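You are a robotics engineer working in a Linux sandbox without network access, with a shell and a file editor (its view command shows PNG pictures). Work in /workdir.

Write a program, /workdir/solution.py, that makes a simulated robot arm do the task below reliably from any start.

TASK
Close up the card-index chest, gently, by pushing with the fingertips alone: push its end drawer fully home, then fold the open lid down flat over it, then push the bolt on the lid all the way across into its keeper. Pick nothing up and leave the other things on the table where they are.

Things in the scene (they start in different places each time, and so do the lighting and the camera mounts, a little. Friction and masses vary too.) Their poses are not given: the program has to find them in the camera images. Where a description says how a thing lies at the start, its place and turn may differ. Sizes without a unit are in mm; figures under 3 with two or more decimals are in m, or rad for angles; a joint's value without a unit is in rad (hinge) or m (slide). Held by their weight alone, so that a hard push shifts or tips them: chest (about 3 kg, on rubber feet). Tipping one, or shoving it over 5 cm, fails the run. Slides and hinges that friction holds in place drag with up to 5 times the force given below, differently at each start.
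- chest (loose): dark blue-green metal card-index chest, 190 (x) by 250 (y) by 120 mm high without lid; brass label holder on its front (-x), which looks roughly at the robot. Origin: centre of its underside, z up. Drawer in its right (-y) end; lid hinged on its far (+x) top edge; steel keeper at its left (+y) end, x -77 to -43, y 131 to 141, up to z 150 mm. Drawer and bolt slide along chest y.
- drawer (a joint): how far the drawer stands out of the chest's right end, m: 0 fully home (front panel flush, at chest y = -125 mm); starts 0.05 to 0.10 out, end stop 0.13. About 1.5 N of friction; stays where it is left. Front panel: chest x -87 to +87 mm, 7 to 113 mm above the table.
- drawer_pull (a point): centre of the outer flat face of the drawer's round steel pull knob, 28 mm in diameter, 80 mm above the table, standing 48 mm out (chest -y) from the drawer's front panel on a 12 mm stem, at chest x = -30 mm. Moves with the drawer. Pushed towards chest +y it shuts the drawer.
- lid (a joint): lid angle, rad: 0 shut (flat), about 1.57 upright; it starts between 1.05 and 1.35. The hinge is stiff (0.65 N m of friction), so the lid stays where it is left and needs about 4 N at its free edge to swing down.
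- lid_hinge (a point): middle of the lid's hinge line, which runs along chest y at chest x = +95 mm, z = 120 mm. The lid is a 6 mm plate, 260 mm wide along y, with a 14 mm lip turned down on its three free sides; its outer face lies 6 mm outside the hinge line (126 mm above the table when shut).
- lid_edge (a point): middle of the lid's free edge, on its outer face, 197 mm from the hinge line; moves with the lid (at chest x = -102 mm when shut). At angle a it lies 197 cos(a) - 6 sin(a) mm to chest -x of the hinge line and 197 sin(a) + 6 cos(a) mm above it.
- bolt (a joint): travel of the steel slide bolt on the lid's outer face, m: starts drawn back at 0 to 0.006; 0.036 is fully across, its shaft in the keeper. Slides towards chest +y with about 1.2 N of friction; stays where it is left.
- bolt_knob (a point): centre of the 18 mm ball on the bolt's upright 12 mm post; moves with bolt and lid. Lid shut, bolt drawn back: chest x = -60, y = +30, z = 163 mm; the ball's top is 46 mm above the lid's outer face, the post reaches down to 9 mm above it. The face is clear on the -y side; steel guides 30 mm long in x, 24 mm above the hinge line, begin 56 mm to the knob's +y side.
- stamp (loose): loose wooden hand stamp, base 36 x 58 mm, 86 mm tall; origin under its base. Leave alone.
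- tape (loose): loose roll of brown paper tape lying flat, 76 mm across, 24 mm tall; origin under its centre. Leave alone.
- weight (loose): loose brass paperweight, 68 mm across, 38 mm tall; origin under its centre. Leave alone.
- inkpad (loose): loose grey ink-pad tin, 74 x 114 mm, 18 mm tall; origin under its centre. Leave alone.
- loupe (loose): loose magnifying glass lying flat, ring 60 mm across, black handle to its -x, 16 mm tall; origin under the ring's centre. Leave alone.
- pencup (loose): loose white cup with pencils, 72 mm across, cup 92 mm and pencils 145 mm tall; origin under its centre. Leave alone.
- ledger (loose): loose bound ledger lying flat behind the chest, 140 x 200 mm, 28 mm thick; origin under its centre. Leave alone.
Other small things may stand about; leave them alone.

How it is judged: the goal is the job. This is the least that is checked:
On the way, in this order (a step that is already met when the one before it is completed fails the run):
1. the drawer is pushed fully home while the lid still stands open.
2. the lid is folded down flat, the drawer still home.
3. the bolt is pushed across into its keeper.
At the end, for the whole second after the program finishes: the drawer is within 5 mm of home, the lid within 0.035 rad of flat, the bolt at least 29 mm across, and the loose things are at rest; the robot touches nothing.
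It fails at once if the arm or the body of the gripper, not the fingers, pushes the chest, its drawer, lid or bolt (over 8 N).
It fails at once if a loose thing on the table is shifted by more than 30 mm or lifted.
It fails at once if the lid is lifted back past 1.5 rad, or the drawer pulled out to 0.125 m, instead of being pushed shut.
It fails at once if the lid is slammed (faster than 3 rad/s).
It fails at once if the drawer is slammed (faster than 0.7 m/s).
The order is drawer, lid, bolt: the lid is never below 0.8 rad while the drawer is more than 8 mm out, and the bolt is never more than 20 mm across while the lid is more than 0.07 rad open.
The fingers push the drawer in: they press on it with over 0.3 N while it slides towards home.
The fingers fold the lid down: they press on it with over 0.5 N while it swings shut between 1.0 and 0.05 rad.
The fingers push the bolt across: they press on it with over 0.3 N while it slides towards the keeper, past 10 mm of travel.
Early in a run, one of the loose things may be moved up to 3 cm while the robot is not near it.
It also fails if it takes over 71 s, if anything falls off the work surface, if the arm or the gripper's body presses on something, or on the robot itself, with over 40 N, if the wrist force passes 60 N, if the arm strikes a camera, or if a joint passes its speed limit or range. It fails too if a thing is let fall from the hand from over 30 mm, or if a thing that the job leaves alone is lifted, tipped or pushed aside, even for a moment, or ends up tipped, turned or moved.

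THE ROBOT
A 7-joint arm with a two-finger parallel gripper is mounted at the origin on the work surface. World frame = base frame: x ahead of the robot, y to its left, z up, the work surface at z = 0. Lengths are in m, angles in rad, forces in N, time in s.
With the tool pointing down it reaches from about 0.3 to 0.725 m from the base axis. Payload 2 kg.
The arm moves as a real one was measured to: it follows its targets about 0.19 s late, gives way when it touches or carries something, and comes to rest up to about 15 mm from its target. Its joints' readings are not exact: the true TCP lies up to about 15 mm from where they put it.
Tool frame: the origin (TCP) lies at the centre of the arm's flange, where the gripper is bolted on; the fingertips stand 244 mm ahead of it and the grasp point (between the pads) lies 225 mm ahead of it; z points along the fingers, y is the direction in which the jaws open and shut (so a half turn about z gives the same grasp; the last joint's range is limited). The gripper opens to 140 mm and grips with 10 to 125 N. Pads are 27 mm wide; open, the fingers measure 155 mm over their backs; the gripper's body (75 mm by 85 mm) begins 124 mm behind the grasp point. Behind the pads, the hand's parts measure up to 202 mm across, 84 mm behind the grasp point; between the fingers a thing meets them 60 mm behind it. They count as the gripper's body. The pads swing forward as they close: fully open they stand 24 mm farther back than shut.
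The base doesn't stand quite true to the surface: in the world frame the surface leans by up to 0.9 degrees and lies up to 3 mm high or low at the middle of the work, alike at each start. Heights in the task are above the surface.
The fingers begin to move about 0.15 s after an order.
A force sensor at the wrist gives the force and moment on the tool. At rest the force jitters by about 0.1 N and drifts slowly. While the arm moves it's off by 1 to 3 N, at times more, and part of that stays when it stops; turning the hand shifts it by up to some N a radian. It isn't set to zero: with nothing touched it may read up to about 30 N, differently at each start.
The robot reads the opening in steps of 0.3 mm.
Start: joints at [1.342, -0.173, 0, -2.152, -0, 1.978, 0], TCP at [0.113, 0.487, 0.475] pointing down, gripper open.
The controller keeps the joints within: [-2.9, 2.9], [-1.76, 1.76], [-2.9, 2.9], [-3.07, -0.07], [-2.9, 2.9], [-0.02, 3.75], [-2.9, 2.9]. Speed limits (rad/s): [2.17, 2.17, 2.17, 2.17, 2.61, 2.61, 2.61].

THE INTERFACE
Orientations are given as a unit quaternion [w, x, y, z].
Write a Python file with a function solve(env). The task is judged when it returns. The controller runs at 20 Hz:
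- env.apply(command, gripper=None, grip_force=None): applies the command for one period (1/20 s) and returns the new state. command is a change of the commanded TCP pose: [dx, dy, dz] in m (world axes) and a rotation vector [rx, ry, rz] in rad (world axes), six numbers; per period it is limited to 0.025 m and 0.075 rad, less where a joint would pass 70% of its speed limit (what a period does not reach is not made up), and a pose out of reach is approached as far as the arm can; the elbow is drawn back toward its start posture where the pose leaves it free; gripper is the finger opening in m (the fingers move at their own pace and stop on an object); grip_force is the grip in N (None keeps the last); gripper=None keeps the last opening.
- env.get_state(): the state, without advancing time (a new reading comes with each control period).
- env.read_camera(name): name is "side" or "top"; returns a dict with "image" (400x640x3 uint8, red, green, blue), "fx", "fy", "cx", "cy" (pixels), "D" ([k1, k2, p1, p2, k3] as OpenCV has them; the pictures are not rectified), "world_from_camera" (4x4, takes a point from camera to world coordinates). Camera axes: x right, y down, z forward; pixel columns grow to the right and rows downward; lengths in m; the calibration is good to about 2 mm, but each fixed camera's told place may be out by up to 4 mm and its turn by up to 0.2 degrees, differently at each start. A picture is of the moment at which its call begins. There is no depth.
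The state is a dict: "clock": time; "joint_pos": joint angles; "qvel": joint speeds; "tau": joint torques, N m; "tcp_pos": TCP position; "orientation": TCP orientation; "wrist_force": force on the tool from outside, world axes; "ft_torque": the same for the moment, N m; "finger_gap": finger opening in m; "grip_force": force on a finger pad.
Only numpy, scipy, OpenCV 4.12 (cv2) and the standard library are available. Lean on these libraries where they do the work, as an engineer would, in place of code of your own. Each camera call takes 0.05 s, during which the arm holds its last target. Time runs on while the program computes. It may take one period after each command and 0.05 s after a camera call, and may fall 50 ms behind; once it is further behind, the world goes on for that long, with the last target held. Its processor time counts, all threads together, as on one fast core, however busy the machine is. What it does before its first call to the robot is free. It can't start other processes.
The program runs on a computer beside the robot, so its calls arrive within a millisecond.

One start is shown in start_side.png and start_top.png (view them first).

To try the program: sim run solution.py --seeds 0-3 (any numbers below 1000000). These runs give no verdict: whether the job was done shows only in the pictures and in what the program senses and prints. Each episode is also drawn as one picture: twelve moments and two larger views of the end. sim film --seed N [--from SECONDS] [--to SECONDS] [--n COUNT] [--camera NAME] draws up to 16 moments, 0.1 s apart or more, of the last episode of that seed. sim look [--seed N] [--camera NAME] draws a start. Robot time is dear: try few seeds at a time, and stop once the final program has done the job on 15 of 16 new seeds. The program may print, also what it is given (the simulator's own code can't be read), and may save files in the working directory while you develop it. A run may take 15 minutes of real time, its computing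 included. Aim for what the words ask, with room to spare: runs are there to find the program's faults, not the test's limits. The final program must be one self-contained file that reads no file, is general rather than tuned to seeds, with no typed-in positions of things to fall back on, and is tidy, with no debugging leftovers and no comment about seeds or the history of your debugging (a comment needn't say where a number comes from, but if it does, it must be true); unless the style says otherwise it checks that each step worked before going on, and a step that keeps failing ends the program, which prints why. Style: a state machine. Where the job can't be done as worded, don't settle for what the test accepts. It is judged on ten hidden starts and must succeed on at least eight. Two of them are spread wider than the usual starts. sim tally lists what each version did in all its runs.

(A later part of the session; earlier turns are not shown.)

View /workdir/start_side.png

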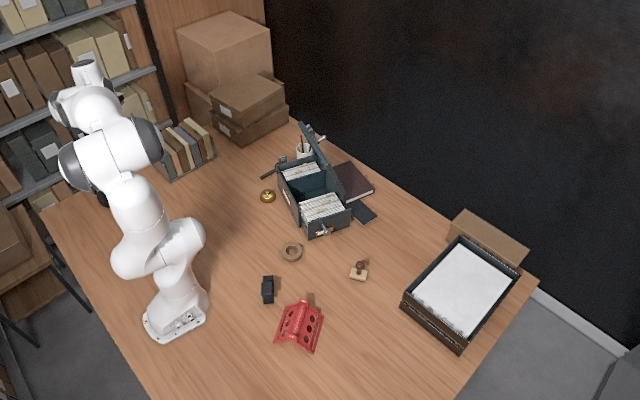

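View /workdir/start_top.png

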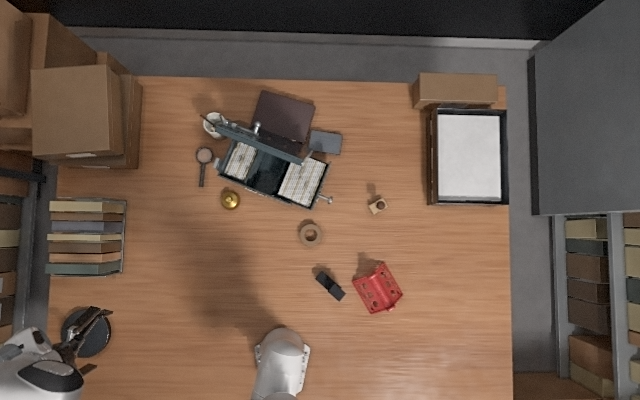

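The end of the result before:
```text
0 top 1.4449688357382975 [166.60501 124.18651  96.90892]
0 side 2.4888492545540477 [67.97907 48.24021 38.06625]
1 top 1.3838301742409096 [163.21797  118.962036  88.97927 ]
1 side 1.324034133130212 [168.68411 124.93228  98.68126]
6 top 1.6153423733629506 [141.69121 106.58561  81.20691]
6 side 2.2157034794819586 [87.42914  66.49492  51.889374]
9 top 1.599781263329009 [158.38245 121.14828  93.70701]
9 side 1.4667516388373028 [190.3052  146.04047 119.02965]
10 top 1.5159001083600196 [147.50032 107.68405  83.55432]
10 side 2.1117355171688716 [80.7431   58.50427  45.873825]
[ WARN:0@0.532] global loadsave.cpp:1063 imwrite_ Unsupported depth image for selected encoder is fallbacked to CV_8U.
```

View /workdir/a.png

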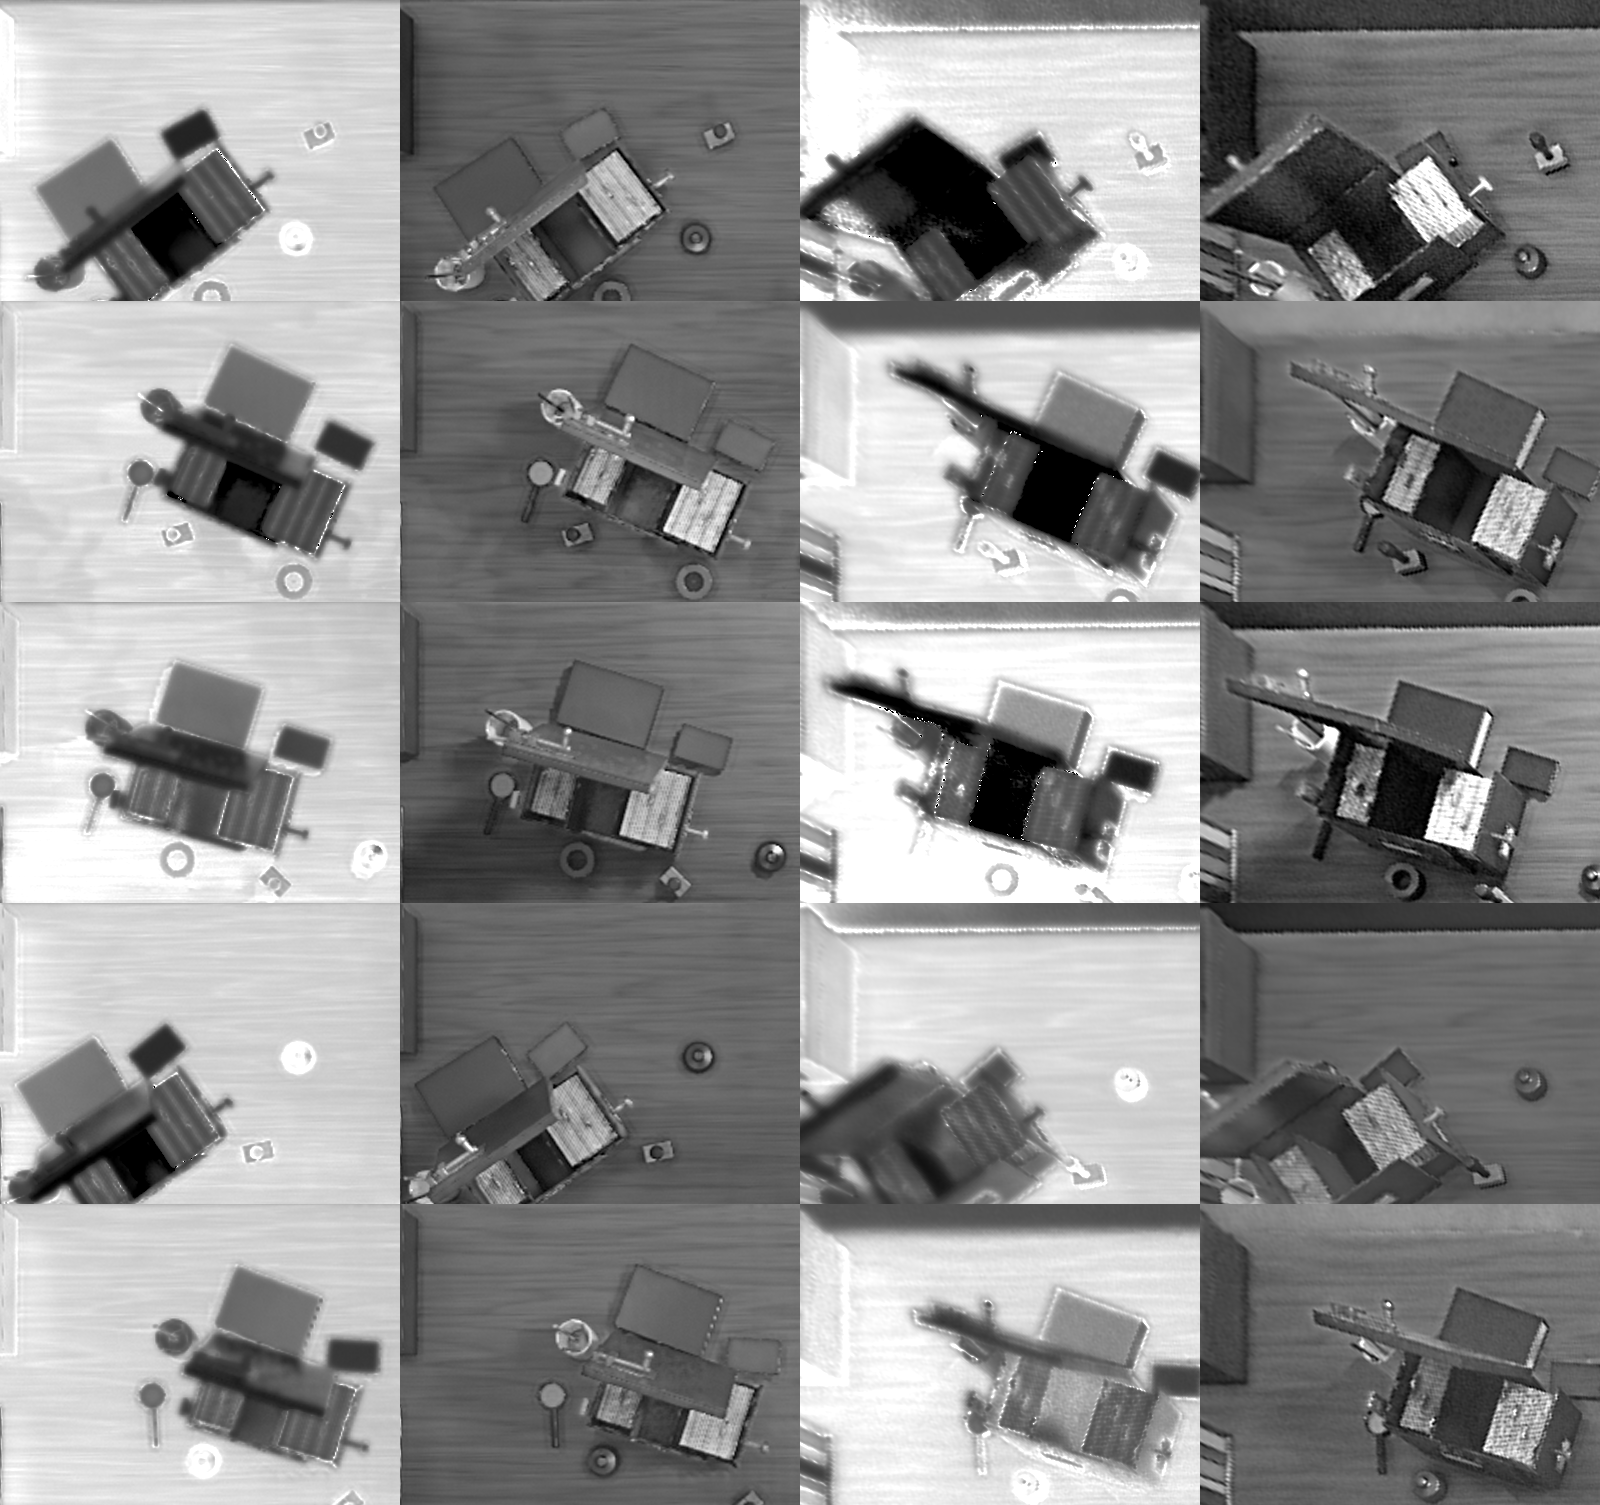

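```bash
cd /workdir; cat > vis.py <<'E'
import cv2
import numpy as np
from scipy.spatial.transform import Rotation

cv2.setNumThreads(1)
MM = 1e-3


class View:
    """One camera's picture (the mean of a few frames) and its calibration."""

    def __init__(self, frames):
        cam = frames[0]
        self.rgb = np.mean([f["image"] for f in frames], axis=0, dtype=np.float32)
        self.K = np.array([[cam["fx"], 0, cam["cx"]], [0, cam["fy"], cam["cy"]], [0, 0, 1]])
        self.D = np.asarray(cam["D"], float)
        pose = np.asarray(cam["world_from_camera"])
        self.R, self.eye = pose[:3, :3], pose[:3, 3]
        self.log = np.log(self.rgb + 12)

    def project(self, points):
        p = (points - self.eye) @ self.R
        x, y = p[..., 0] / p[..., 2], p[..., 1] / p[..., 2]
        k1, k2, p1, p2, k3 = self.D
        r2 = x * x + y * y
        k = 1 + r2 * (k1 + r2 * (k2 + r2 * k3))
        u = x * k + 2 * p1 * x * y + p2 * (r2 + 2 * x * x)
        v = y * k + 2 * p2 * x * y + p1 * (r2 + 2 * y * y)
        return np.stack([u, v], -1) * self.K.diagonal()[:2] + self.K[:2, 2]


def sample(image, pixels):
    return cv2.remap(image, pixels.astype(np.float32), None, cv2.INTER_LINEAR,
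                     borderMode=cv2.BORDER_REPLICATE)


X, Y, Z, YAW, DRAWER, LID, BOLT = range(7)
BODY, TRAY, COVER, SLIDE = range(4)
HINGE = np.array([95, 0, 120]) * MM

# part, x range, y range, z range, has edges
BOXES = [
    (BODY, (-95, 95), (-125, 125), (0, 120), 1),
    (BODY, (-77, -43), (131, 141), (100, 150), 1),
    (TRAY, (-87, 87), (-125, -120), (7, 113), 1),
    (COVER, (-102, 95), (-130, 130), (120, 126), 1),
    (COVER, (-102, -98), (-130, 130), (106, 126), 1),
]
E
cat > t0.py <<'E'
import pickle,sys,time
from vis import *
def load(i):
    d=pickle.load(open('data/g%03d.pkl'%i,'rb')); return {n:View(d[n]) for n in ('top','side')}
def coarse(top):
    res=0.005
    xs,ys=np.arange(0.1,0.95,res),np.arange(-0.6,0.7,res)
    g=np.stack(np.meshgrid(xs,ys,[0.11],indexing='ij'),-1)[:,:,0]
    im=sample(cv2.GaussianBlur(top.rgb,(0,0),0.8),top.project(g))
    warm=(im[...,0]-im[...,2])/(im[...,0]+im[...,2]+4)
    wood=np.clip((warm/np.median(warm)-0.35)/0.4,0,1)
    b=im[...,2]/np.median(im[...,2])
    white=np.clip((b-1)/0.5,0,1)*(1-wood); dark=np.clip((1.1-b)/0.4,0,1)*(1-wood)
    F=np.dstack([wood,white,dark])-0.5
    u=np.stack(np.meshgrid(*[np.arange(-58,59)*res/MM]*2,indexing='ij'),-1)
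    out=[]
    for yaw in np.radians(np.arange(-60,61,5)):
        c,s=np.cos(yaw),np.sin(yaw); x=c*u[...,0]+s*u[...,1]; y=-s*u[...,0]+c*u[...,1]
        for d in (55,75,95):
            box=lambda a,b,c,e:(x>a)&(x<b)&(y>c)&(y<e)
            T=np.zeros(u.shape[:2]+(3,),'f4')
            T[box(-125,40,-160-d,160)]=(1,0,0)
            T[box(-95,95,-125-d,125)]=(-1,0,0)
            T[box(-75,0,-112-d,5-d)|box(-75,75,-112-d,-135)|box(-70,0,55,110)]=(-1,2,0)
            T[box(-80,0,15-d,40)]=(-1,-1,1)
            m=cv2.matchTemplate(F,T,cv2.TM_CCORR); _,v,_,(j,i)=cv2.minMaxLoc(m)
            out.append((v/np.abs(T).sum(),xs[i+58],ys[j+58],yaw,d*MM))
    return max(out)
if __name__=='__main__':
  rows=[]
  for i in range(12):
    V=load(i); t=time.time(); r=coarse(V['top']); print(i,np.round(r,3),np.hypot(r[1],r[2]),np.arctan2(r[2],r[1])-r[3],time.time()-t)
    g=np.stack(np.meshgrid(np.arange(150,-150,-1),np.arange(200,-300,-1),[110],indexing='ij'),-1)[:,:,0]*MM
    g=Rotation.from_euler('z',r[3]).apply(g.reshape(-1,3)).reshape(g.shape)+[r[1],r[2],0]
    rows.append(sample(V['top'].rgb,V['top'].project(g))[...,::-1].astype('u1'))
  cv2.imwrite('a.png',np.vstack([np.hstack(rows[i:i+3]) for i in range(0,12,3)]))
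E
python3 t0.py
```

View /workdir/a.png

```text
0 [0.415 0.425 0.175 0.698 0.075] 0.4596194077712564 -0.3075246571000438 0.3812727928161621
1 [ 0.411  0.54   0.02  -0.349  0.075] 0.5403702434442522 0.38608596627279695 0.3536641597747803
2 [0.435 0.505 0.1   0.    0.095] 0.5148057886232443 0.19549080024868187 0.36556077003479004
3 [0.426 0.495 0.095 0.087 0.075] 0.5040337290301121 0.10234715317467406 0.3519892692565918
4 [0.433 0.605 0.11  0.087 0.075] 0.6149186938124427 0.09258703719276272 0.3530540466308594
5 [0.437 0.585 0.02  0.262 0.055] 0.5853417805009313 -0.22762466418295335 0.35080671310424805
6 [ 0.367  0.525  0.115 -0.262  0.075] 0.5374476718714116 0.4774410977136203 0.45535945892333984
7 [0.418 0.49  0.22  0.    0.075] 0.537121960079832 0.4220050299022187 0.35788559913635254
8 [ 0.398  0.52  -0.03   0.175  0.075] 0.520864665724217 -0.23216135267690585 0.4134514331817627
9 [0.403 0.4   0.25  0.611 0.055] 0.4716990566028308 -0.05226592285445175 0.440659761428833
10 [ 0.383  0.505 -0.02  -0.262  0.055] 0.5053958844312054 0.22221611386205373 0.396820068359375
11 [0.421 0.485 0.145 0.087 0.075] 0.5062114182829152 0.20324425836665855 0.3635139465332031
```

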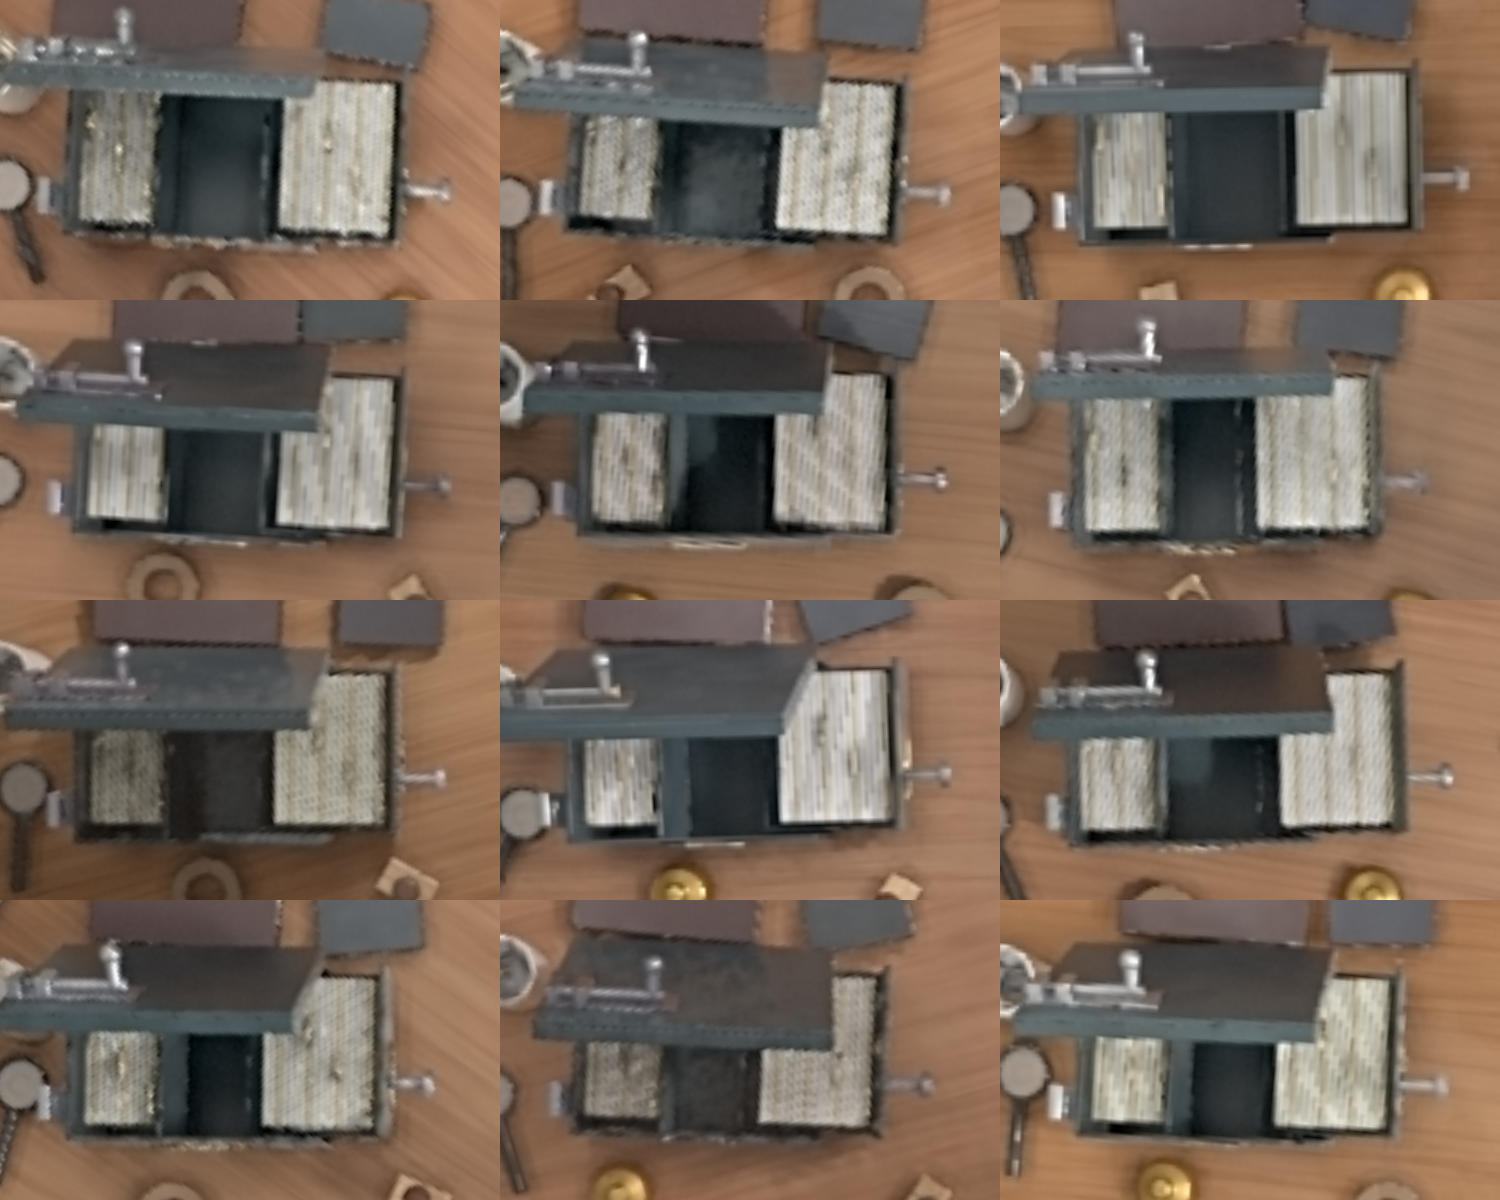

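```bash
cd /workdir; python3 - <<'E'
s=open('vis.py').read()
s=s[:s.index('X, Y, Z, YAW')]
s+='''
X, Y, Z, YAW, DRAWER, LID, BOLT = range(7)
BODY, TRAY, COVER, SLIDE = range(4)
HINGE = np.array([95, 0, 120]) * MM
G=dict(cx=76,cy0=-113,cy1=0,cz=105,fx=66,fy0=45,fy1=113,fz=100,lip=108,z0=3,pt=5)

def part_frames(q):
    """Rotation and origin in the world of the chest's body, drawer, lid and bolt."""
    R = Rotation.from_rotvec([0, 0, q[YAW]]).as_matrix()
    L = R @ Rotation.from_rotvec([0, q[LID], 0]).as_matrix()
    o = q[:3]
    lid = o + R @ HINGE - L @ HINGE
    return (np.array([R, R, L, L]),
            np.array([o, o - R[:, 1] * q[DRAWER], lid, lid + R[:, 1] * q[BOLT]]))


def to_world(q, part, points):
    R, o = part_frames(q)
    return np.einsum("...ij,...j->...i", R[part], points) + o[part]

def build(G):
    g=type('g',(),G)
    boxes=[(BODY,(-95,-125,g.z0),(-92,125,120)),(BODY,(92,-125,g.z0),(95,125,120)),(BODY,(-95,122,g.z0),(95,125,120)),
      (BODY,(-95,-125,g.z0),(95,125,7)),
      (BODY,(-g.fx,g.fy0,7),(g.fx,g.fy1,g.fz)),
      (TRAY,(-87,-125,7),(87,-125+g.pt,113)),(TRAY,(-g.cx,g.cy0,7),(g.cx,g.cy1,g.cz)),(TRAY,(-84,-122,7),(84,10,70)),
      (COVER,(-102,-130,120),(95,130,126)),(COVER,(-102,-130,g.lip),(-99,130,126)),
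      (COVER,(-102,-130,g.lip),(95,-127,126)),(COVER,(-102,127,g.lip),(95,130,126))]
    paths=[(BODY,[(-95,-125,120),(-95,-125,g.z0),(-95,125,g.z0),(-95,125,120),(-95,-125,120)]),
      (BODY,[(-95,125,120),(95,125,120)]),(BODY,[(95,-125,120),(95,-125,g.z0)]),
      (BODY,[(-g.fx,g.fy0,g.fz),(-g.fx,g.fy1,g.fz),(g.fx,g.fy1,g.fz),(g.fx,g.fy0,g.fz),(-g.fx,g.fy0,g.fz)]),
      (TRAY,[(-g.cx,g.cy0,g.cz),(-g.cx,g.cy1,g.cz),(g.cx,g.cy1,g.cz),(g.cx,g.cy0,g.cz),(-g.cx,g.cy0,g.cz)]),
      (TRAY,[(-87,-125,7),(87,-125,7),(87,-125,113),(-87,-125,113),(-87,-125,7)]),
      (COVER,[(95,-130,126),(-102,-130,126),(-102,130,126),(95,130,126),(95,-130,126)]),
      (COVER,[(95,-130,g.lip),(-102,-130,g.lip),(-102,130,g.lip),(95,130,g.lip)])]
    return boxes,paths

class Outline:
    def __init__(self, boxes, paths, counts=None):
        self.box_part = np.array([b[0] for b in boxes])
        self.low, self.high = (np.array([b[i] for b in boxes]) * MM for i in (1, 2))
        part, ends, self.name = [], [], []
        for ip,(p, corners) in enumerate(paths):
            for ie,(a, b) in enumerate(zip(corners, corners[1:])):
                n=max(1, round(np.linalg.norm(np.subtract(a, b)) / 35))
                cuts = np.linspace(a, b, n + 1) * MM
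                ends += zip(cuts, cuts[1:])
                part += [p] * n
                self.name+=[(ip,ie)]*n
        self.part, self.ends = np.array(part), np.array(ends)

    def visible(self, q, eye):
        R, o = part_frames(q)
        R, o = R[self.box_part], o[self.box_part]
        t=np.array([0.15,0.85])[:,None]
        pts = to_world(q, self.part[:,None], self.ends[:,:1]*(1-t)+self.ends[:,1:]*t).reshape(-1,3)
        start = np.einsum("bji,nbj->nbi", R, pts[:, None] - o)
        ray = np.einsum("bji,bj->bi", R, eye - o) - start + 1e-9
        t0, t1 = (self.low + 2e-4 - start) / ray, (self.high - 2e-4 - start) / ray
        enter, leave = np.minimum(t0, t1).max(-1), np.maximum(t0, t1).min(-1)
        return ~((enter < leave) & (leave > 0)).any(1).reshape(-1,2).any(1)

REACH=np.arange(-10,10.01,0.5)
def profiles(view, model, q, shift):
    seen=model.visible(q, view.eye)
    ends=view.project(to_world(q, model.part[:,None], model.ends))+shift
    along=ends[:,1]-ends[:,0]; length=np.linalg.norm(along,axis=1)
    seen&=length>3
    ends,along,length=ends[seen],along[seen],length[seen]
    normal=along[:,::-1]*[1,-1]/length[:,None]
    t=np.linspace(0.1,0.9,7)
    px=ends[:,0,None,None]+t[:,None,None]*along[:,None,None]+REACH[:,None]*normal[:,None,None]
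    prof=sample(view.log,px.reshape(len(px),-1,2)).reshape(len(px),7,-1,3).mean(1)
    d=gaussian_filter1d(prof,1.6,axis=1,order=1)*2
    luma=d.mean(-1); 
    s=np.sqrt(luma**2+(CH*(d[...,0]-d[...,2]))**2)
    s=s/(s+0.10)
    def px_mid(qq): return view.project(to_world(qq,model.part[seen],model.ends[seen].mean(1)))
    base=px_mid(q)
    J=np.stack([((px_mid(q+1e-4*e)-base)*normal).sum(1)/1e-4 for e in np.eye(len(q))[:6]],1)
    return s,J,normal,seen
CH=2.0
from scipy.ndimage import gaussian_filter1d
def fit(views, model, q, spread, prior, rng, rounds=(1,0.4,0.15),shifts=None):
    """q pose; spread: search sd; prior: sd of prior about q"""
    x=np.r_[q[:6],np.zeros(4)]; x0=x.copy()
    spread=np.r_[spread,[0.7]*4]; prior=np.r_[prior,[1.0]*4]
    for scale in rounds:
        S,J=[],[]
        for k,v in enumerate(views):
            s,j,n,_=profiles(v,model,np.r_[x[:6],0],x[6+2*k:8+2*k])
            a=np.zeros((len(n),4)); a[:,2*k:2*k+2]=n
            S.append(s);J.append(np.hstack([j,a]))
        S,J=np.vstack(S).astype('f4'),np.vstack(J)
        mean,cov=np.zeros(10),np.diag((spread*scale)**2)
        rows=np.broadcast_to(np.arange(len(S),dtype='f4'),(300,len(S))).copy()
        for it in range(12):
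            D=rng.multivariate_normal(mean,cov,300,method='cholesky'); 
            off=(D@J.T); blur=np.clip(off.std(0).mean()*0.7,0.05,None)
            Sb=gaussian_filter1d(S,blur*2,axis=1)
            sc=cv2.remap(Sb,((off-REACH[0])*2).astype('f4'),rows,cv2.INTER_LINEAR,borderMode=cv2.BORDER_REPLICATE).sum(1)
            sc=sc-0.15*(((x+D-x0)/prior)**2).sum(1)
            best=D[np.argsort(-sc)[:45]]
            cov=0.25*cov+0.75*np.cov(best.T); mean=best.mean(0)
        x=x+mean
    return x,sc.max(),sc.max()/len(S)
'''
open('vis.py','w').write(s)
E
cat > t1.py <<'E'
from t0 import *
import vis
def overlay(V,model,x,z=4,half=85):
    o=[]
    for k,v in enumerate(V):
        q=np.r_[x[:6],0]; c=np.round(v.project(to_world(q,0,np.array([0,-0.02,0.14])))).astype(int)
        im=np.clip((v.rgb/np.median(v.rgb[150:300,250:400])) **0.7*130,0,255).astype('u1')[...,::-1]
        im=cv2.copyMakeBorder(im,half,half,half,half,cv2.BORDER_CONSTANT)[c[1]:c[1]+2*half,c[0]:c[0]+2*half]
        im=cv2.resize(im,None,fx=z,fy=z,interpolation=cv2.INTER_CUBIC)
        e=v.project(to_world(q,model.part[:,None],model.ends))[model.visible(q,v.eye)]+x[6+2*k:8+2*k]
        for a,b in (e-c+half+0.5)*z-0.5:
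            cv2.line(im,tuple((16*(a*.8+b*.2)).astype(int)),tuple((16*(b*.8+a*.2)).astype(int)),(0,255,0),1,cv2.LINE_AA,4)
        o.append(im)
    return np.hstack(o)
def full(V,model,r,seed=0):
    rng=np.random.default_rng(seed); res=[]
    for a in (1.08,1.2,1.32):
        res.append(fit(V,model,np.array([r[1],r[2],0,r[3],r[4],a,0]),[.005,.005,.002,.03,.008,.04],[.03,.03,.003,.2,.04,.5],rng))
    return max(res,key=lambda r:r[1]),res
if __name__=='__main__':
    model=Outline(*build(G)); ims=[]; out=[]
    for i in range(12):
        V=load(i); r=coarse(V['top']); V=[V['top'],V['side']]; t=time.time()
        b,res=full(V,model,r); print(i,np.round(b[0],3),[(round(float(k[0][5]),2),round(float(k[1]),1)) for k in res],round(b[2],2),round(time.time()-t,2))
        ims.append(overlay(V,model,b[0],3,70)); out.append(b[0])
    np.save('fits.npy',out)
    cv2.imwrite('a.png',np.vstack([np.hstack(ims[i:i+2]) for i in range(0,6,2)]))
    cv2.imwrite('b.png',np.vstack([np.hstack(ims[i:i+2]) for i in range(6,12,2)]))
E
OMP_NUM_THREADS=1 python3 t1.py
```

View /workdir/a.png

```text
0 [ 0.425  0.18  -0.004  0.632  0.087  1.232 -1.395  0.286  1.338  1.867] [(1.23, 106.0), (1.23, 107.9), (1.23, 106.1)] 0.63 0.15
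1 [ 0.537  0.023 -0.002 -0.399  0.081  1.228 -0.469 -1.023 -0.414  1.794] [(1.11, 102.3), (1.23, 103.4), (1.23, 103.5)] 0.65 0.15
2 [ 5.040e-01  9.700e-02 -1.000e-03  3.000e-03  9.300e-02  1.243e+00
  7.480e-01 -3.580e-01 -5.320e-01  5.080e-01] [(1.24, 101.2), (1.24, 101.3), (1.24, 101.4)] 0.63 0.12
3 [ 0.499  0.098 -0.005  0.048  0.078  1.142  0.139 -0.017  0.206  1.072] [(1.14, 99.5), (1.14, 99.6), (1.25, 87.8)] 0.6 0.11
4 [ 0.612  0.108 -0.003  0.072  0.066  1.117  0.657  0.046 -0.306  0.587] [(1.12, 101.9), (1.12, 101.9), (1.2, 96.1)] 0.61 0.11
5 [ 0.582  0.022 -0.003  0.264  0.057  1.244 -0.077 -0.422 -0.138  1.393] [(1.14, 91.9), (1.24, 98.7), (1.24, 98.7)] 0.61 0.11
6 [ 0.529  0.117 -0.004 -0.264  0.068  1.201  0.28   0.636  0.763  0.154] [(1.21, 108.9), (1.2, 110.0), (1.21, 108.9)] 0.64 0.11
7 [ 0.492  0.233 -0.005  0.014  0.083  1.114  0.638 -0.259 -0.188  0.893] [(1.11, 106.8), (1.11, 106.7), (1.19, 100.2)] 0.61 0.11
8 [ 0.514 -0.02  -0.004  0.183  0.088  1.116  0.293 -1.257 -1.194  1.401] [(1.12, 99.2), (1.12, 99.3), (1.2, 88.4)] 0.58 0.11
9 [ 0.397  0.256 -0.004  0.602  0.065  1.082 -0.495 -0.46   0.495  1.911] [(1.08, 106.3), (1.08, 106.4), (1.18, 97.3)] 0.58 0.11
10 [ 0.506 -0.017 -0.002 -0.289  0.061  1.116  0.398 -0.587 -0.736  0.808] [(1.11, 92.6), (1.12, 92.7), (1.21, 81.3)] 0.55 0.1
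11 [ 0.49   0.144 -0.003  0.053  0.067  1.102  0.306  0.384  0.467  0.15 ] [(1.1, 100.6), (1.1, 100.6), (1.22, 87.7)] 0.58 0.15
```

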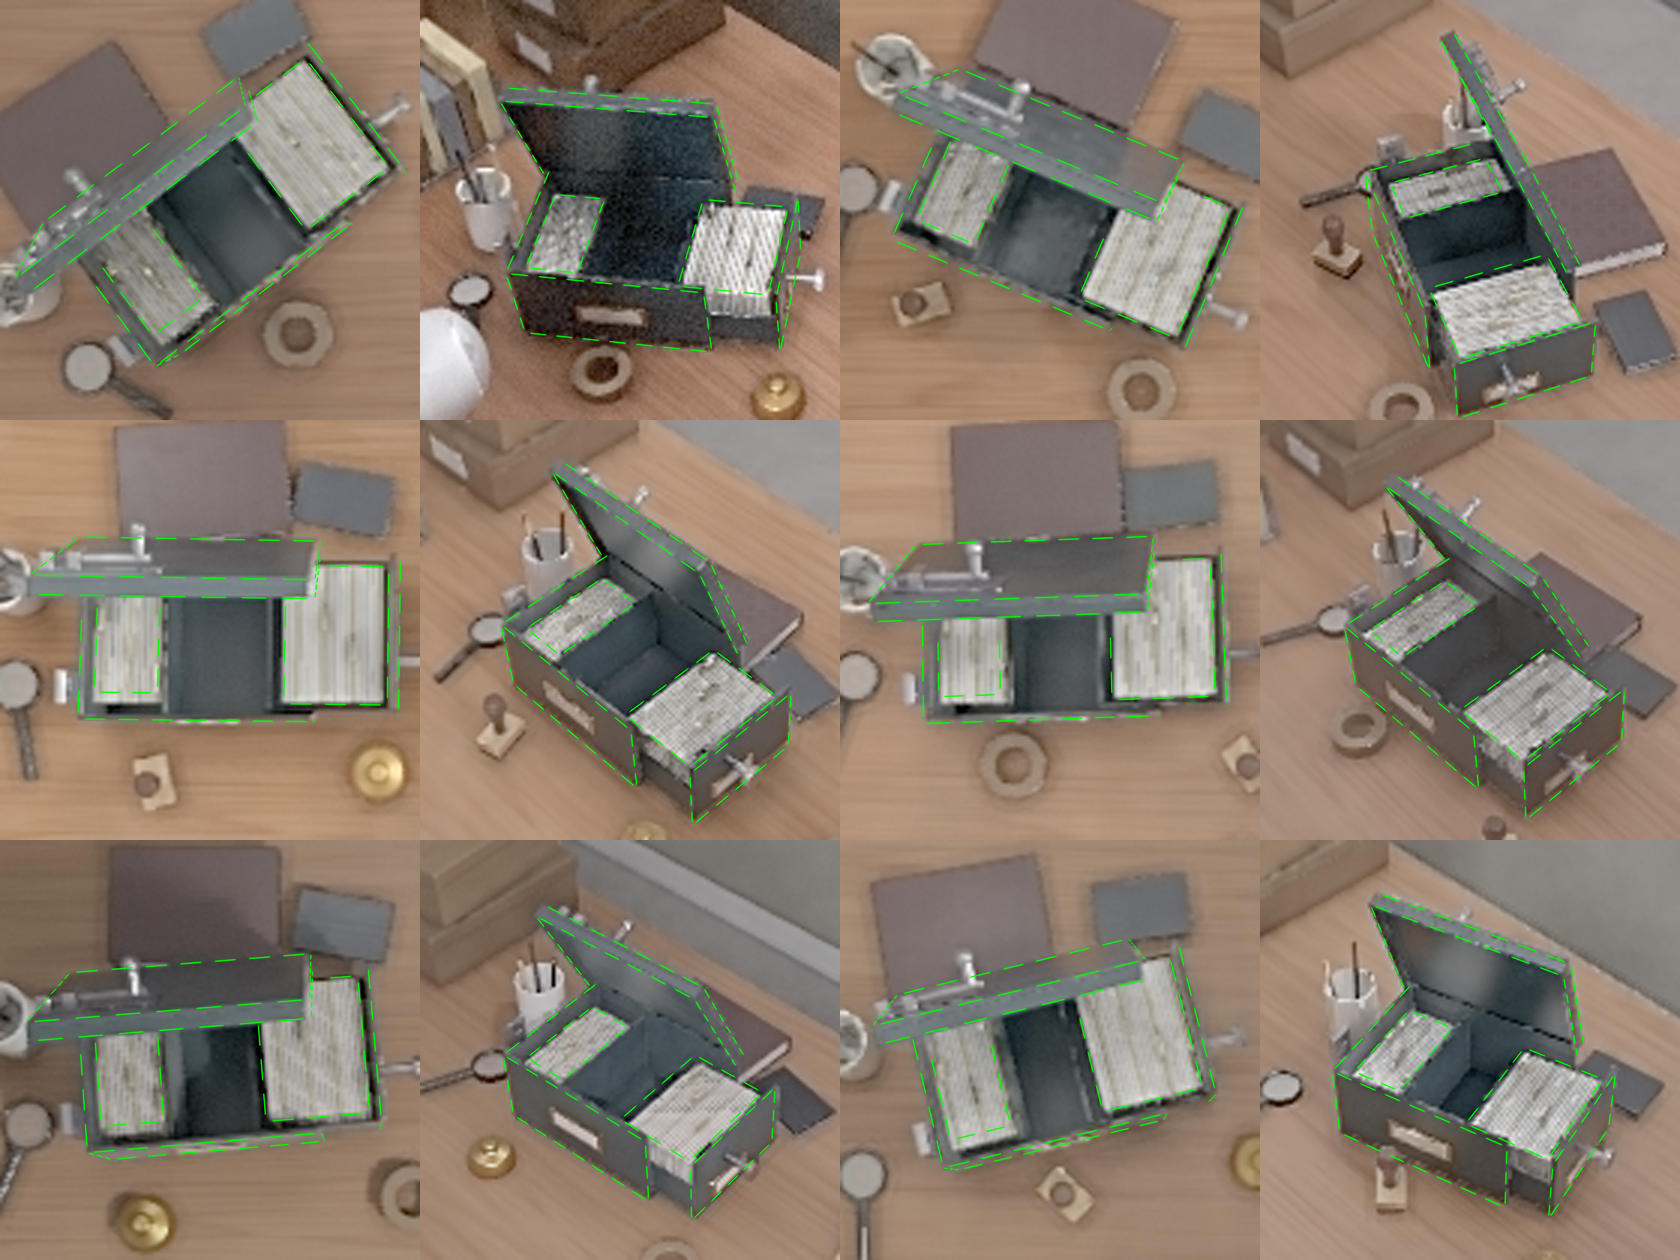

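```bash
cd /workdir; cat > t2.py <<'E'
from t1 import *
np.set_printoptions(suppress=True,linewidth=160,precision=3)
Vs=[[v['top'],v['side']] for v in map(load,range(12))]; xs=np.load('fits.npy')
G=dict(G); G.update(fx=76,fy0=40,fy1=116)
def score(G):
    m=Outline(*build(G)); t=0;n=0
    for V,x in zip(Vs,xs):
        for k,v in enumerate(V):
            s=profiles(v,m,np.r_[x[:6],0],x[6+2*k:8+2*k])[0][:,20]; t+=(s-0.45).sum()
    return t
for it in range(4):
    for k in G:
        if k=='pt':continue
        c=[(score({**G,k:G[k]+d}),G[k]+d) for d in (-6,-4,-2,-1,0,1,2,4,6)]; G[k]=max(c)[1]
    m=Outline(*build(G))
    xs=[full(V,m,(0,x[0],x[1],x[3],x[4]))[0][0] for V,x in zip(Vs,xs)]
    print(G,score(G))
print(np.array(xs))
ims=[overlay(V,m,x,3,70) for V,x in zip(Vs,xs)]
cv2.imwrite('b.png',np.vstack([np.hstack(ims[i:i+2]) for i in range(6,12,2)]))
E
OMP_NUM_THREADS=1 python3 t2.py
```

View /workdir/b.png

```text
{'cx': 75, 'cy0': -113, 'cy1': -4, 'cz': 101, 'fx': 74, 'fy0': 44, 'fy1': 112, 'fz': 99, 'lip': 107, 'z0': 5, 'pt': 5} 377.73996
{'cx': 75, 'cy0': -113, 'cy1': -5, 'cz': 101, 'fx': 74, 'fy0': 43, 'fy1': 112, 'fz': 98, 'lip': 107, 'z0': 6, 'pt': 5} 379.57272
{'cx': 75, 'cy0': -113, 'cy1': -6, 'cz': 101, 'fx': 74, 'fy0': 42, 'fy1': 112, 'fz': 98, 'lip': 107, 'z0': 5, 'pt': 5} 381.47015
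{'cx': 75, 'cy0': -113, 'cy1': -6, 'cz': 101, 'fx': 74, 'fy0': 42, 'fy1': 111, 'fz': 98, 'lip': 107, 'z0': 4, 'pt': 5} 380.10022
[[ 0.424  0.18  -0.003  0.636  0.082  1.239 -0.996  0.215  1.104  1.784]
 [ 0.544  0.025 -0.004 -0.416  0.084  1.208 -0.29  -0.663 -0.271  1.734]
 [ 0.505  0.099 -0.002  0.017  0.087  1.246  0.153 -0.212 -0.295  0.516]
 [ 0.498  0.098 -0.003  0.052  0.077  1.143 -0.031 -0.181 -0.014  0.903]
 [ 0.612  0.11  -0.002  0.076  0.067  1.116  0.317  0.079 -0.244  0.532]
 [ 0.582  0.024 -0.002  0.271  0.056  1.246 -0.237 -0.081  0.125  1.359]
 [ 0.526  0.117 -0.001 -0.26   0.069  1.217  0.017  0.055  0.37   0.178]
 [ 0.491  0.232 -0.002  0.018  0.082  1.119  0.34  -0.31  -0.276  0.814]
 [ 0.514 -0.019 -0.003  0.188  0.086  1.121  0.605 -1.206 -1.291  1.368]
 [ 0.396  0.257 -0.003  0.595  0.066  1.089 -0.565 -0.13   0.293  1.808]
 [ 0.507 -0.018 -0.    -0.3    0.061  1.106  0.163 -0.799 -0.871  0.267]
 [ 0.489  0.144 -0.001  0.058  0.067  1.107  0.213  0.455  0.362  0.105]]
```

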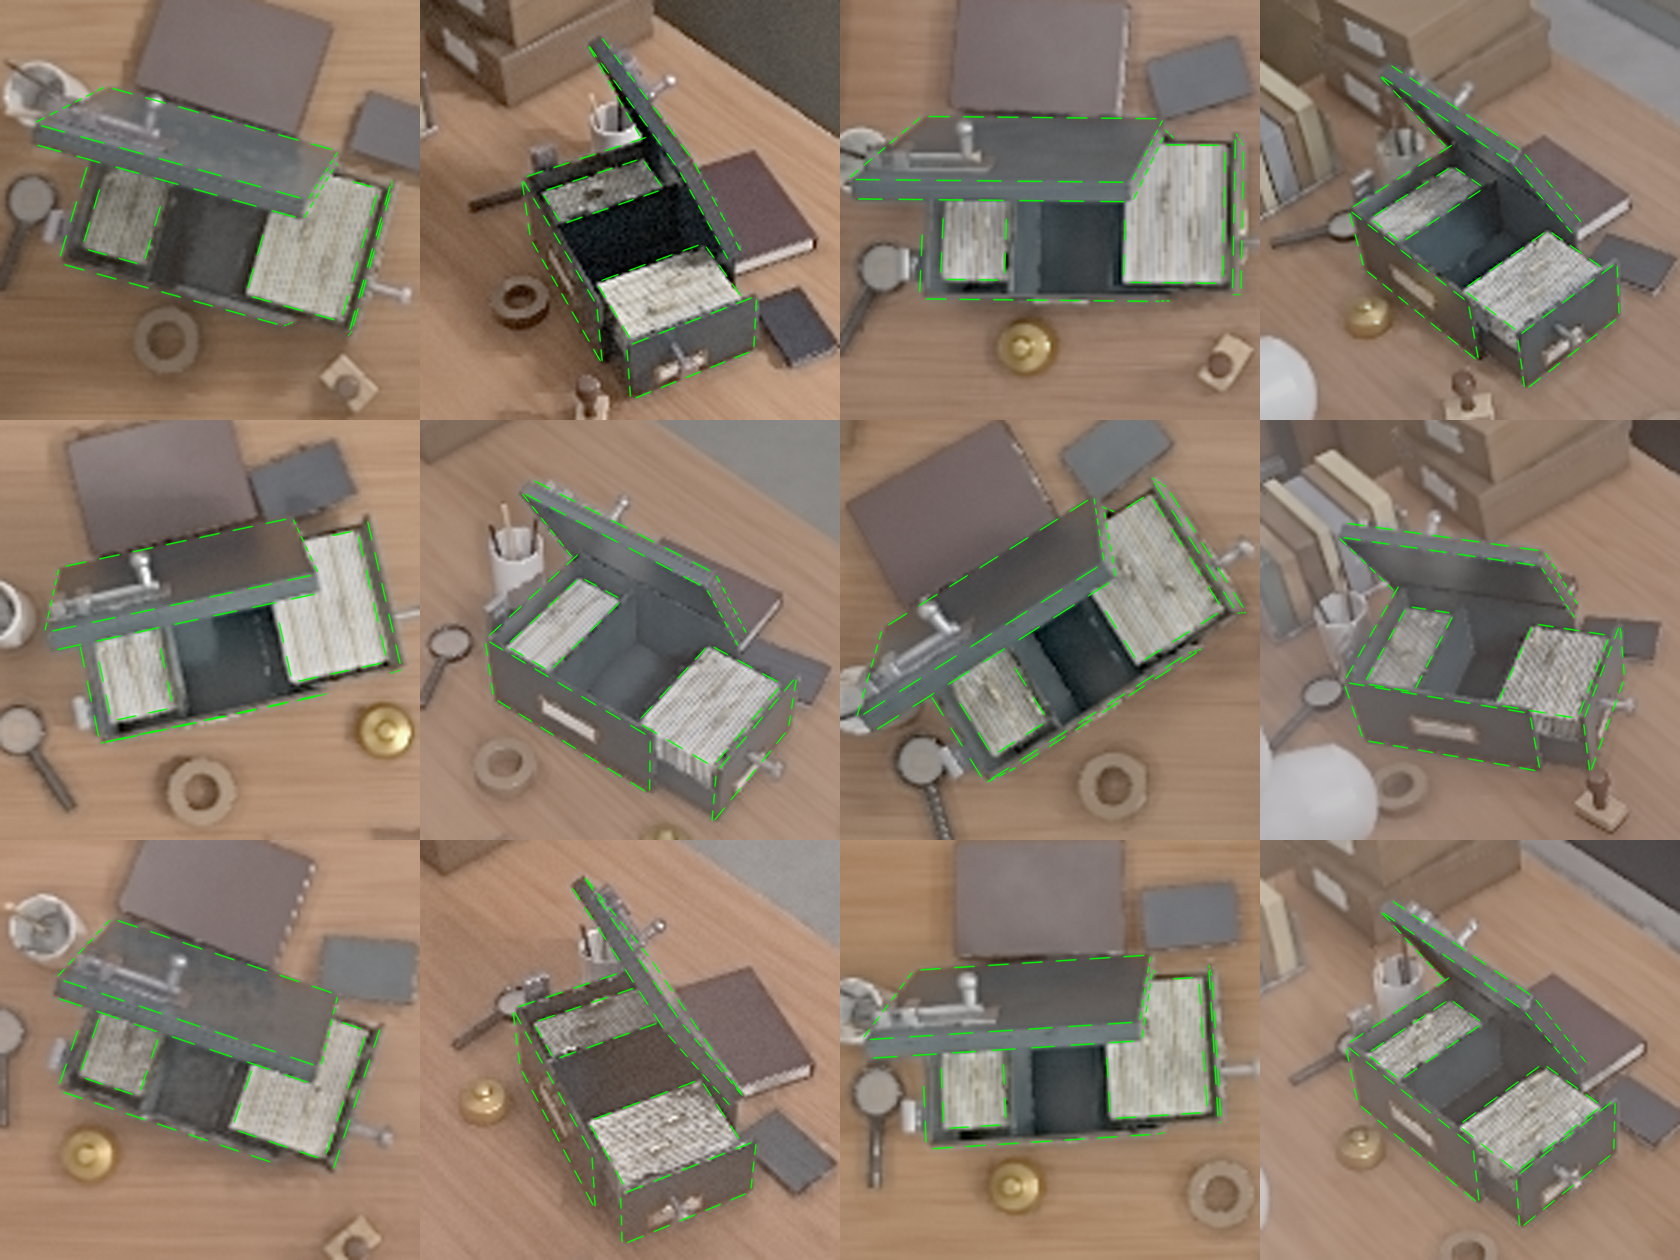

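```bash
cd /workdir; cat > kin.py <<'E'
import numpy as np
from scipy.spatial.transform import Rotation as Ro
np.set_printoptions(suppress=True,linewidth=160,precision=2)
DH=[(0,.333,0),(0,0,-1),(0,.316,1),(.0825,0,1),(-.0825,.384,-1),(0,0,1),(.088,.107,1)]
def fk(q):
    R,p=np.eye(3),np.zeros(3);P=[];Zs=[]
    for (a,d,al),t in zip(DH,q):
        p=p+a*R[:,0]; R=R@Ro.from_euler('XZ',[al*np.pi/2,t]).as_matrix(); p=p+d*R[:,2];P.append(p);Zs.append(R[:,2])
    return p,R,np.array(P),np.array(Zs)
q0=np.array([1.342,-0.174,0,-2.151,0,1.9786,0])
def ik(tip,R,q):
    q=q.copy();g=tip-.244*R[:,2]
    for i in range(80):
        p,Rc,P,Z=fk(q);J=np.vstack([np.cross(Z,p-P).T,Z.T]);e=np.r_[g-p,Ro.from_matrix(R@Rc.T).as_rotvec()]
        Ji=J.T@np.linalg.inv(J@J.T+1e-4*np.eye(6)); n=np.zeros(7);n[2]=-q[2]
        q+=np.clip(Ji@e+0.3*(n-Ji@J@n),-.15,.15)
    return q,np.linalg.norm(e),np.linalg.norm(P[4]-P[0])
def ori(h,l): return (Ro.from_rotvec([l[1],-l[0],0])*Ro.from_euler('ZX',[h,np.pi])).as_matrix()
if __name__=='__main__':
  print(fk(q0)[:2])
  for name,p,h,l in [('dr0',(25,-255,75),-1.57,(0.15,.6)),('dr1',(25,-135,75),-1.57,(0.15,.6)),('drh',(25,-255,350),-1.57,(0.15,.6)),('lid0',(110,-35,370),0,(.52,0)),('lid1',(25,-35,265),0,(.45,0)),('lid2',(-45,-35,205),0,(.2,0)),('lid3',(-65,-35,126),0,(0,0)),('bolt',(-55,0,140),0,(-.35,0))]:
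    print(name)
    for r in (.42,.66):
      for rel in (-.55,0,.55):
        Rz=Ro.from_euler('z',rel); tip=Rz.apply(np.array(p)/1e3)+[r,0,0]
        q=q0.copy();q[0]=np.arctan2(tip[1],tip[0]);q[6]=q[0]-h-rel
        q,e,d=ik(tip,Rz.as_matrix()@ori(h,l),q);print('  ',r,rel,q,round(e,3),round(d,3))
E
python3 kin.py
```

```text
(array([0.11, 0.49, 0.48]), array([[ 0.23,  0.97,  0.  ],
       [ 0.97, -0.23,  0.  ],
       [ 0.  ,  0.  , -1.  ]]))
dr0
   0.42 -0.55 [-1.08 -0.14 -0.   -2.64  0.74  2.16  0.51] 0.0 0.339
   0.42 0 [-0.83  0.35 -0.   -1.97  0.54  1.9   0.46] 0.0 0.528
   0.42 0.55 [-0.56  0.83 -0.   -1.17  0.39  1.5   0.39] 0.0 0.676
   0.66 -0.55 [-0.67  0.25  0.   -2.16  0.87  2.29  0.82] 0.0 0.478
   0.66 0 [-0.61  0.97  0.   -0.96  0.57  1.66  0.82] 0.0 0.698
   0.66 0.55 [-0.38  1.63  0.47 -0.35  0.2   0.35  0.82] 1.1 0.719
dr1
   0.42 -0.55 [-0.74 -0.27 -0.   -2.8   0.92  2.33  0.66] 0.0 0.288
   0.42 0 [-0.65  0.14 -0.   -2.28  0.65  2.05  0.5 ] 0.0 0.445
   0.42 0.55 [-0.47  0.47 -0.   -1.78  0.44  1.76  0.36] 0.0 0.572
   0.66 -0.55 [-0.42  0.25  0.   -2.19  0.97  2.43  0.93] 0.0 0.472
   0.66 0 [-0.46  0.7   0.   -1.44  0.65  1.91  0.82] 0.0 0.637
   0.66 0.55 [-0.36  1.63  0.43 -0.35  0.22  0.69  0.86] 0.776 0.719
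drh
   0.42 -0.55 [-1.16 -0.48 -0.   -2.25  0.57  1.53  0.91] 0.0 0.456
   0.42 0 [-0.87  0.14 -0.   -1.56  0.5   1.34  0.73] 0.0 0.615
   0.42 0.55 [-0.62  1.19  0.37 -0.35  0.27  0.61  0.83] 0.348 0.719
   0.66 -0.55 [-0.72 -0.04 -0.   -1.85  0.64  1.81  1.24] 0.0 0.555
   0.66 0 [-0.64  1.27  0.43 -0.35  0.31  0.87  1.32] 0.445 0.719
   0.66 0.55 [-0.33  1.63  0.33 -0.35  0.14  0.18  0.82] 1.338 0.719
lid0
   0.42 -0.55 [-0.04 -0.65  0.   -2.42 -0.31  2.21  0.64] 0.0 0.407
   0.42 0 [-0.09 -0.6  -0.   -2.41  0.06  2.32 -0.12] 0.0 0.41
   0.42 0.55 [-0.12 -0.52 -0.   -2.31  0.38  2.18 -0.82] 0.0 0.438
   0.66 -0.55 [-0.02  0.1   0.   -1.68 -0.32  2.21  0.66] 0.0 0.593
   0.66 0 [-0.06  0.15 -0.   -1.64  0.04  2.31 -0.07] 0.0 0.6
   0.66 0.55 [-0.08  0.24 -0.   -1.49  0.35  2.13 -0.75] 0.0 0.628
lid1
   0.42 -0.55 [ 0.06 -0.82  0.   -2.75 -0.33  2.27  0.78] 0.0 0.307
   0.42 0 [-0.1  -0.81 -0.   -2.76  0.07  2.4  -0.14] 0.0 0.301
   0.42 0.55 [-0.22 -0.65 -0.   -2.62  0.41  2.27 -0.99] 0.0 0.345
   0.66 -0.55 [ 0.03 -0.03  0.   -2.06 -0.35  2.39  0.79] 0.0 0.504
   0.66 0 [-0.06 -0.02 -0.   -2.08  0.04  2.51 -0.09] 0.0 0.5
   0.66 0.55 [-0.13  0.09 -0.   -1.9   0.38  2.32 -0.89] 0.0 0.544
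lid2
   0.42 -0.55 [ 0.08 -0.79  0.   -2.77 -0.14  2.14  0.69] 0.0 0.298
   0.42 0 [-0.11 -0.78 -0.   -2.78  0.03  2.2  -0.12] 0.0 0.297
   0.42 0.55 [-0.23 -0.61 -0.   -2.66  0.17  2.18 -0.87] 0.0 0.335
   0.66 -0.55 [ 0.04 -0.    0.   -2.08 -0.14  2.24  0.67] 0.0 0.501
   0.66 0 [-0.06  0.01 -0.   -2.08  0.02  2.28 -0.07] 0.0 0.501
   0.66 0.55 [-0.14  0.12 -0.   -1.92  0.16  2.19 -0.77] 0.0 0.54
lid3
   0.42 -0.55 [ 0.01 -0.56  0.   -2.78  0.    2.22  0.56] 0.0 0.296
   0.42 0 [-0.1  -0.52  0.   -2.75  0.    2.23 -0.1 ] 0.0 0.305
   0.42 0.55 [-0.17 -0.41 -0.   -2.66  0.    2.26 -0.72] 0.0 0.333
   0.66 -0.55 [ 0.01  0.18 -0.   -2.01  0.    2.18  0.56] 0.0 0.519
   0.66 0 [-0.06  0.2  -0.   -1.97  0.    2.17 -0.06] 0.0 0.528
   0.66 0.55 [-0.1   0.29 -0.   -1.84  0.    2.13 -0.65] 0.0 0.557
bolt
   0.42 -0.55 [-0.06 -0.15 -0.   -2.35  0.17  1.89  0.41] 0.0 0.426
   0.42 0 [ 0.   -0.12  0.   -2.32  0.    1.84  0.  ] 0.0 0.436
   0.42 0.55 [ 0.06 -0.15  0.   -2.35 -0.17  1.89 -0.41] 0.0 0.426
   0.66 -0.55 [-0.05  0.59 -0.   -1.33  0.17  1.61  0.47] 0.0 0.654
   0.66 0 [-0.    0.63 -0.   -1.26  0.    1.54  0.  ] 0.0 0.664
   0.66 0.55 [ 0.05  0.59  0.   -1.33 -0.17  1.61 -0.47] 0.0 0.654
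```

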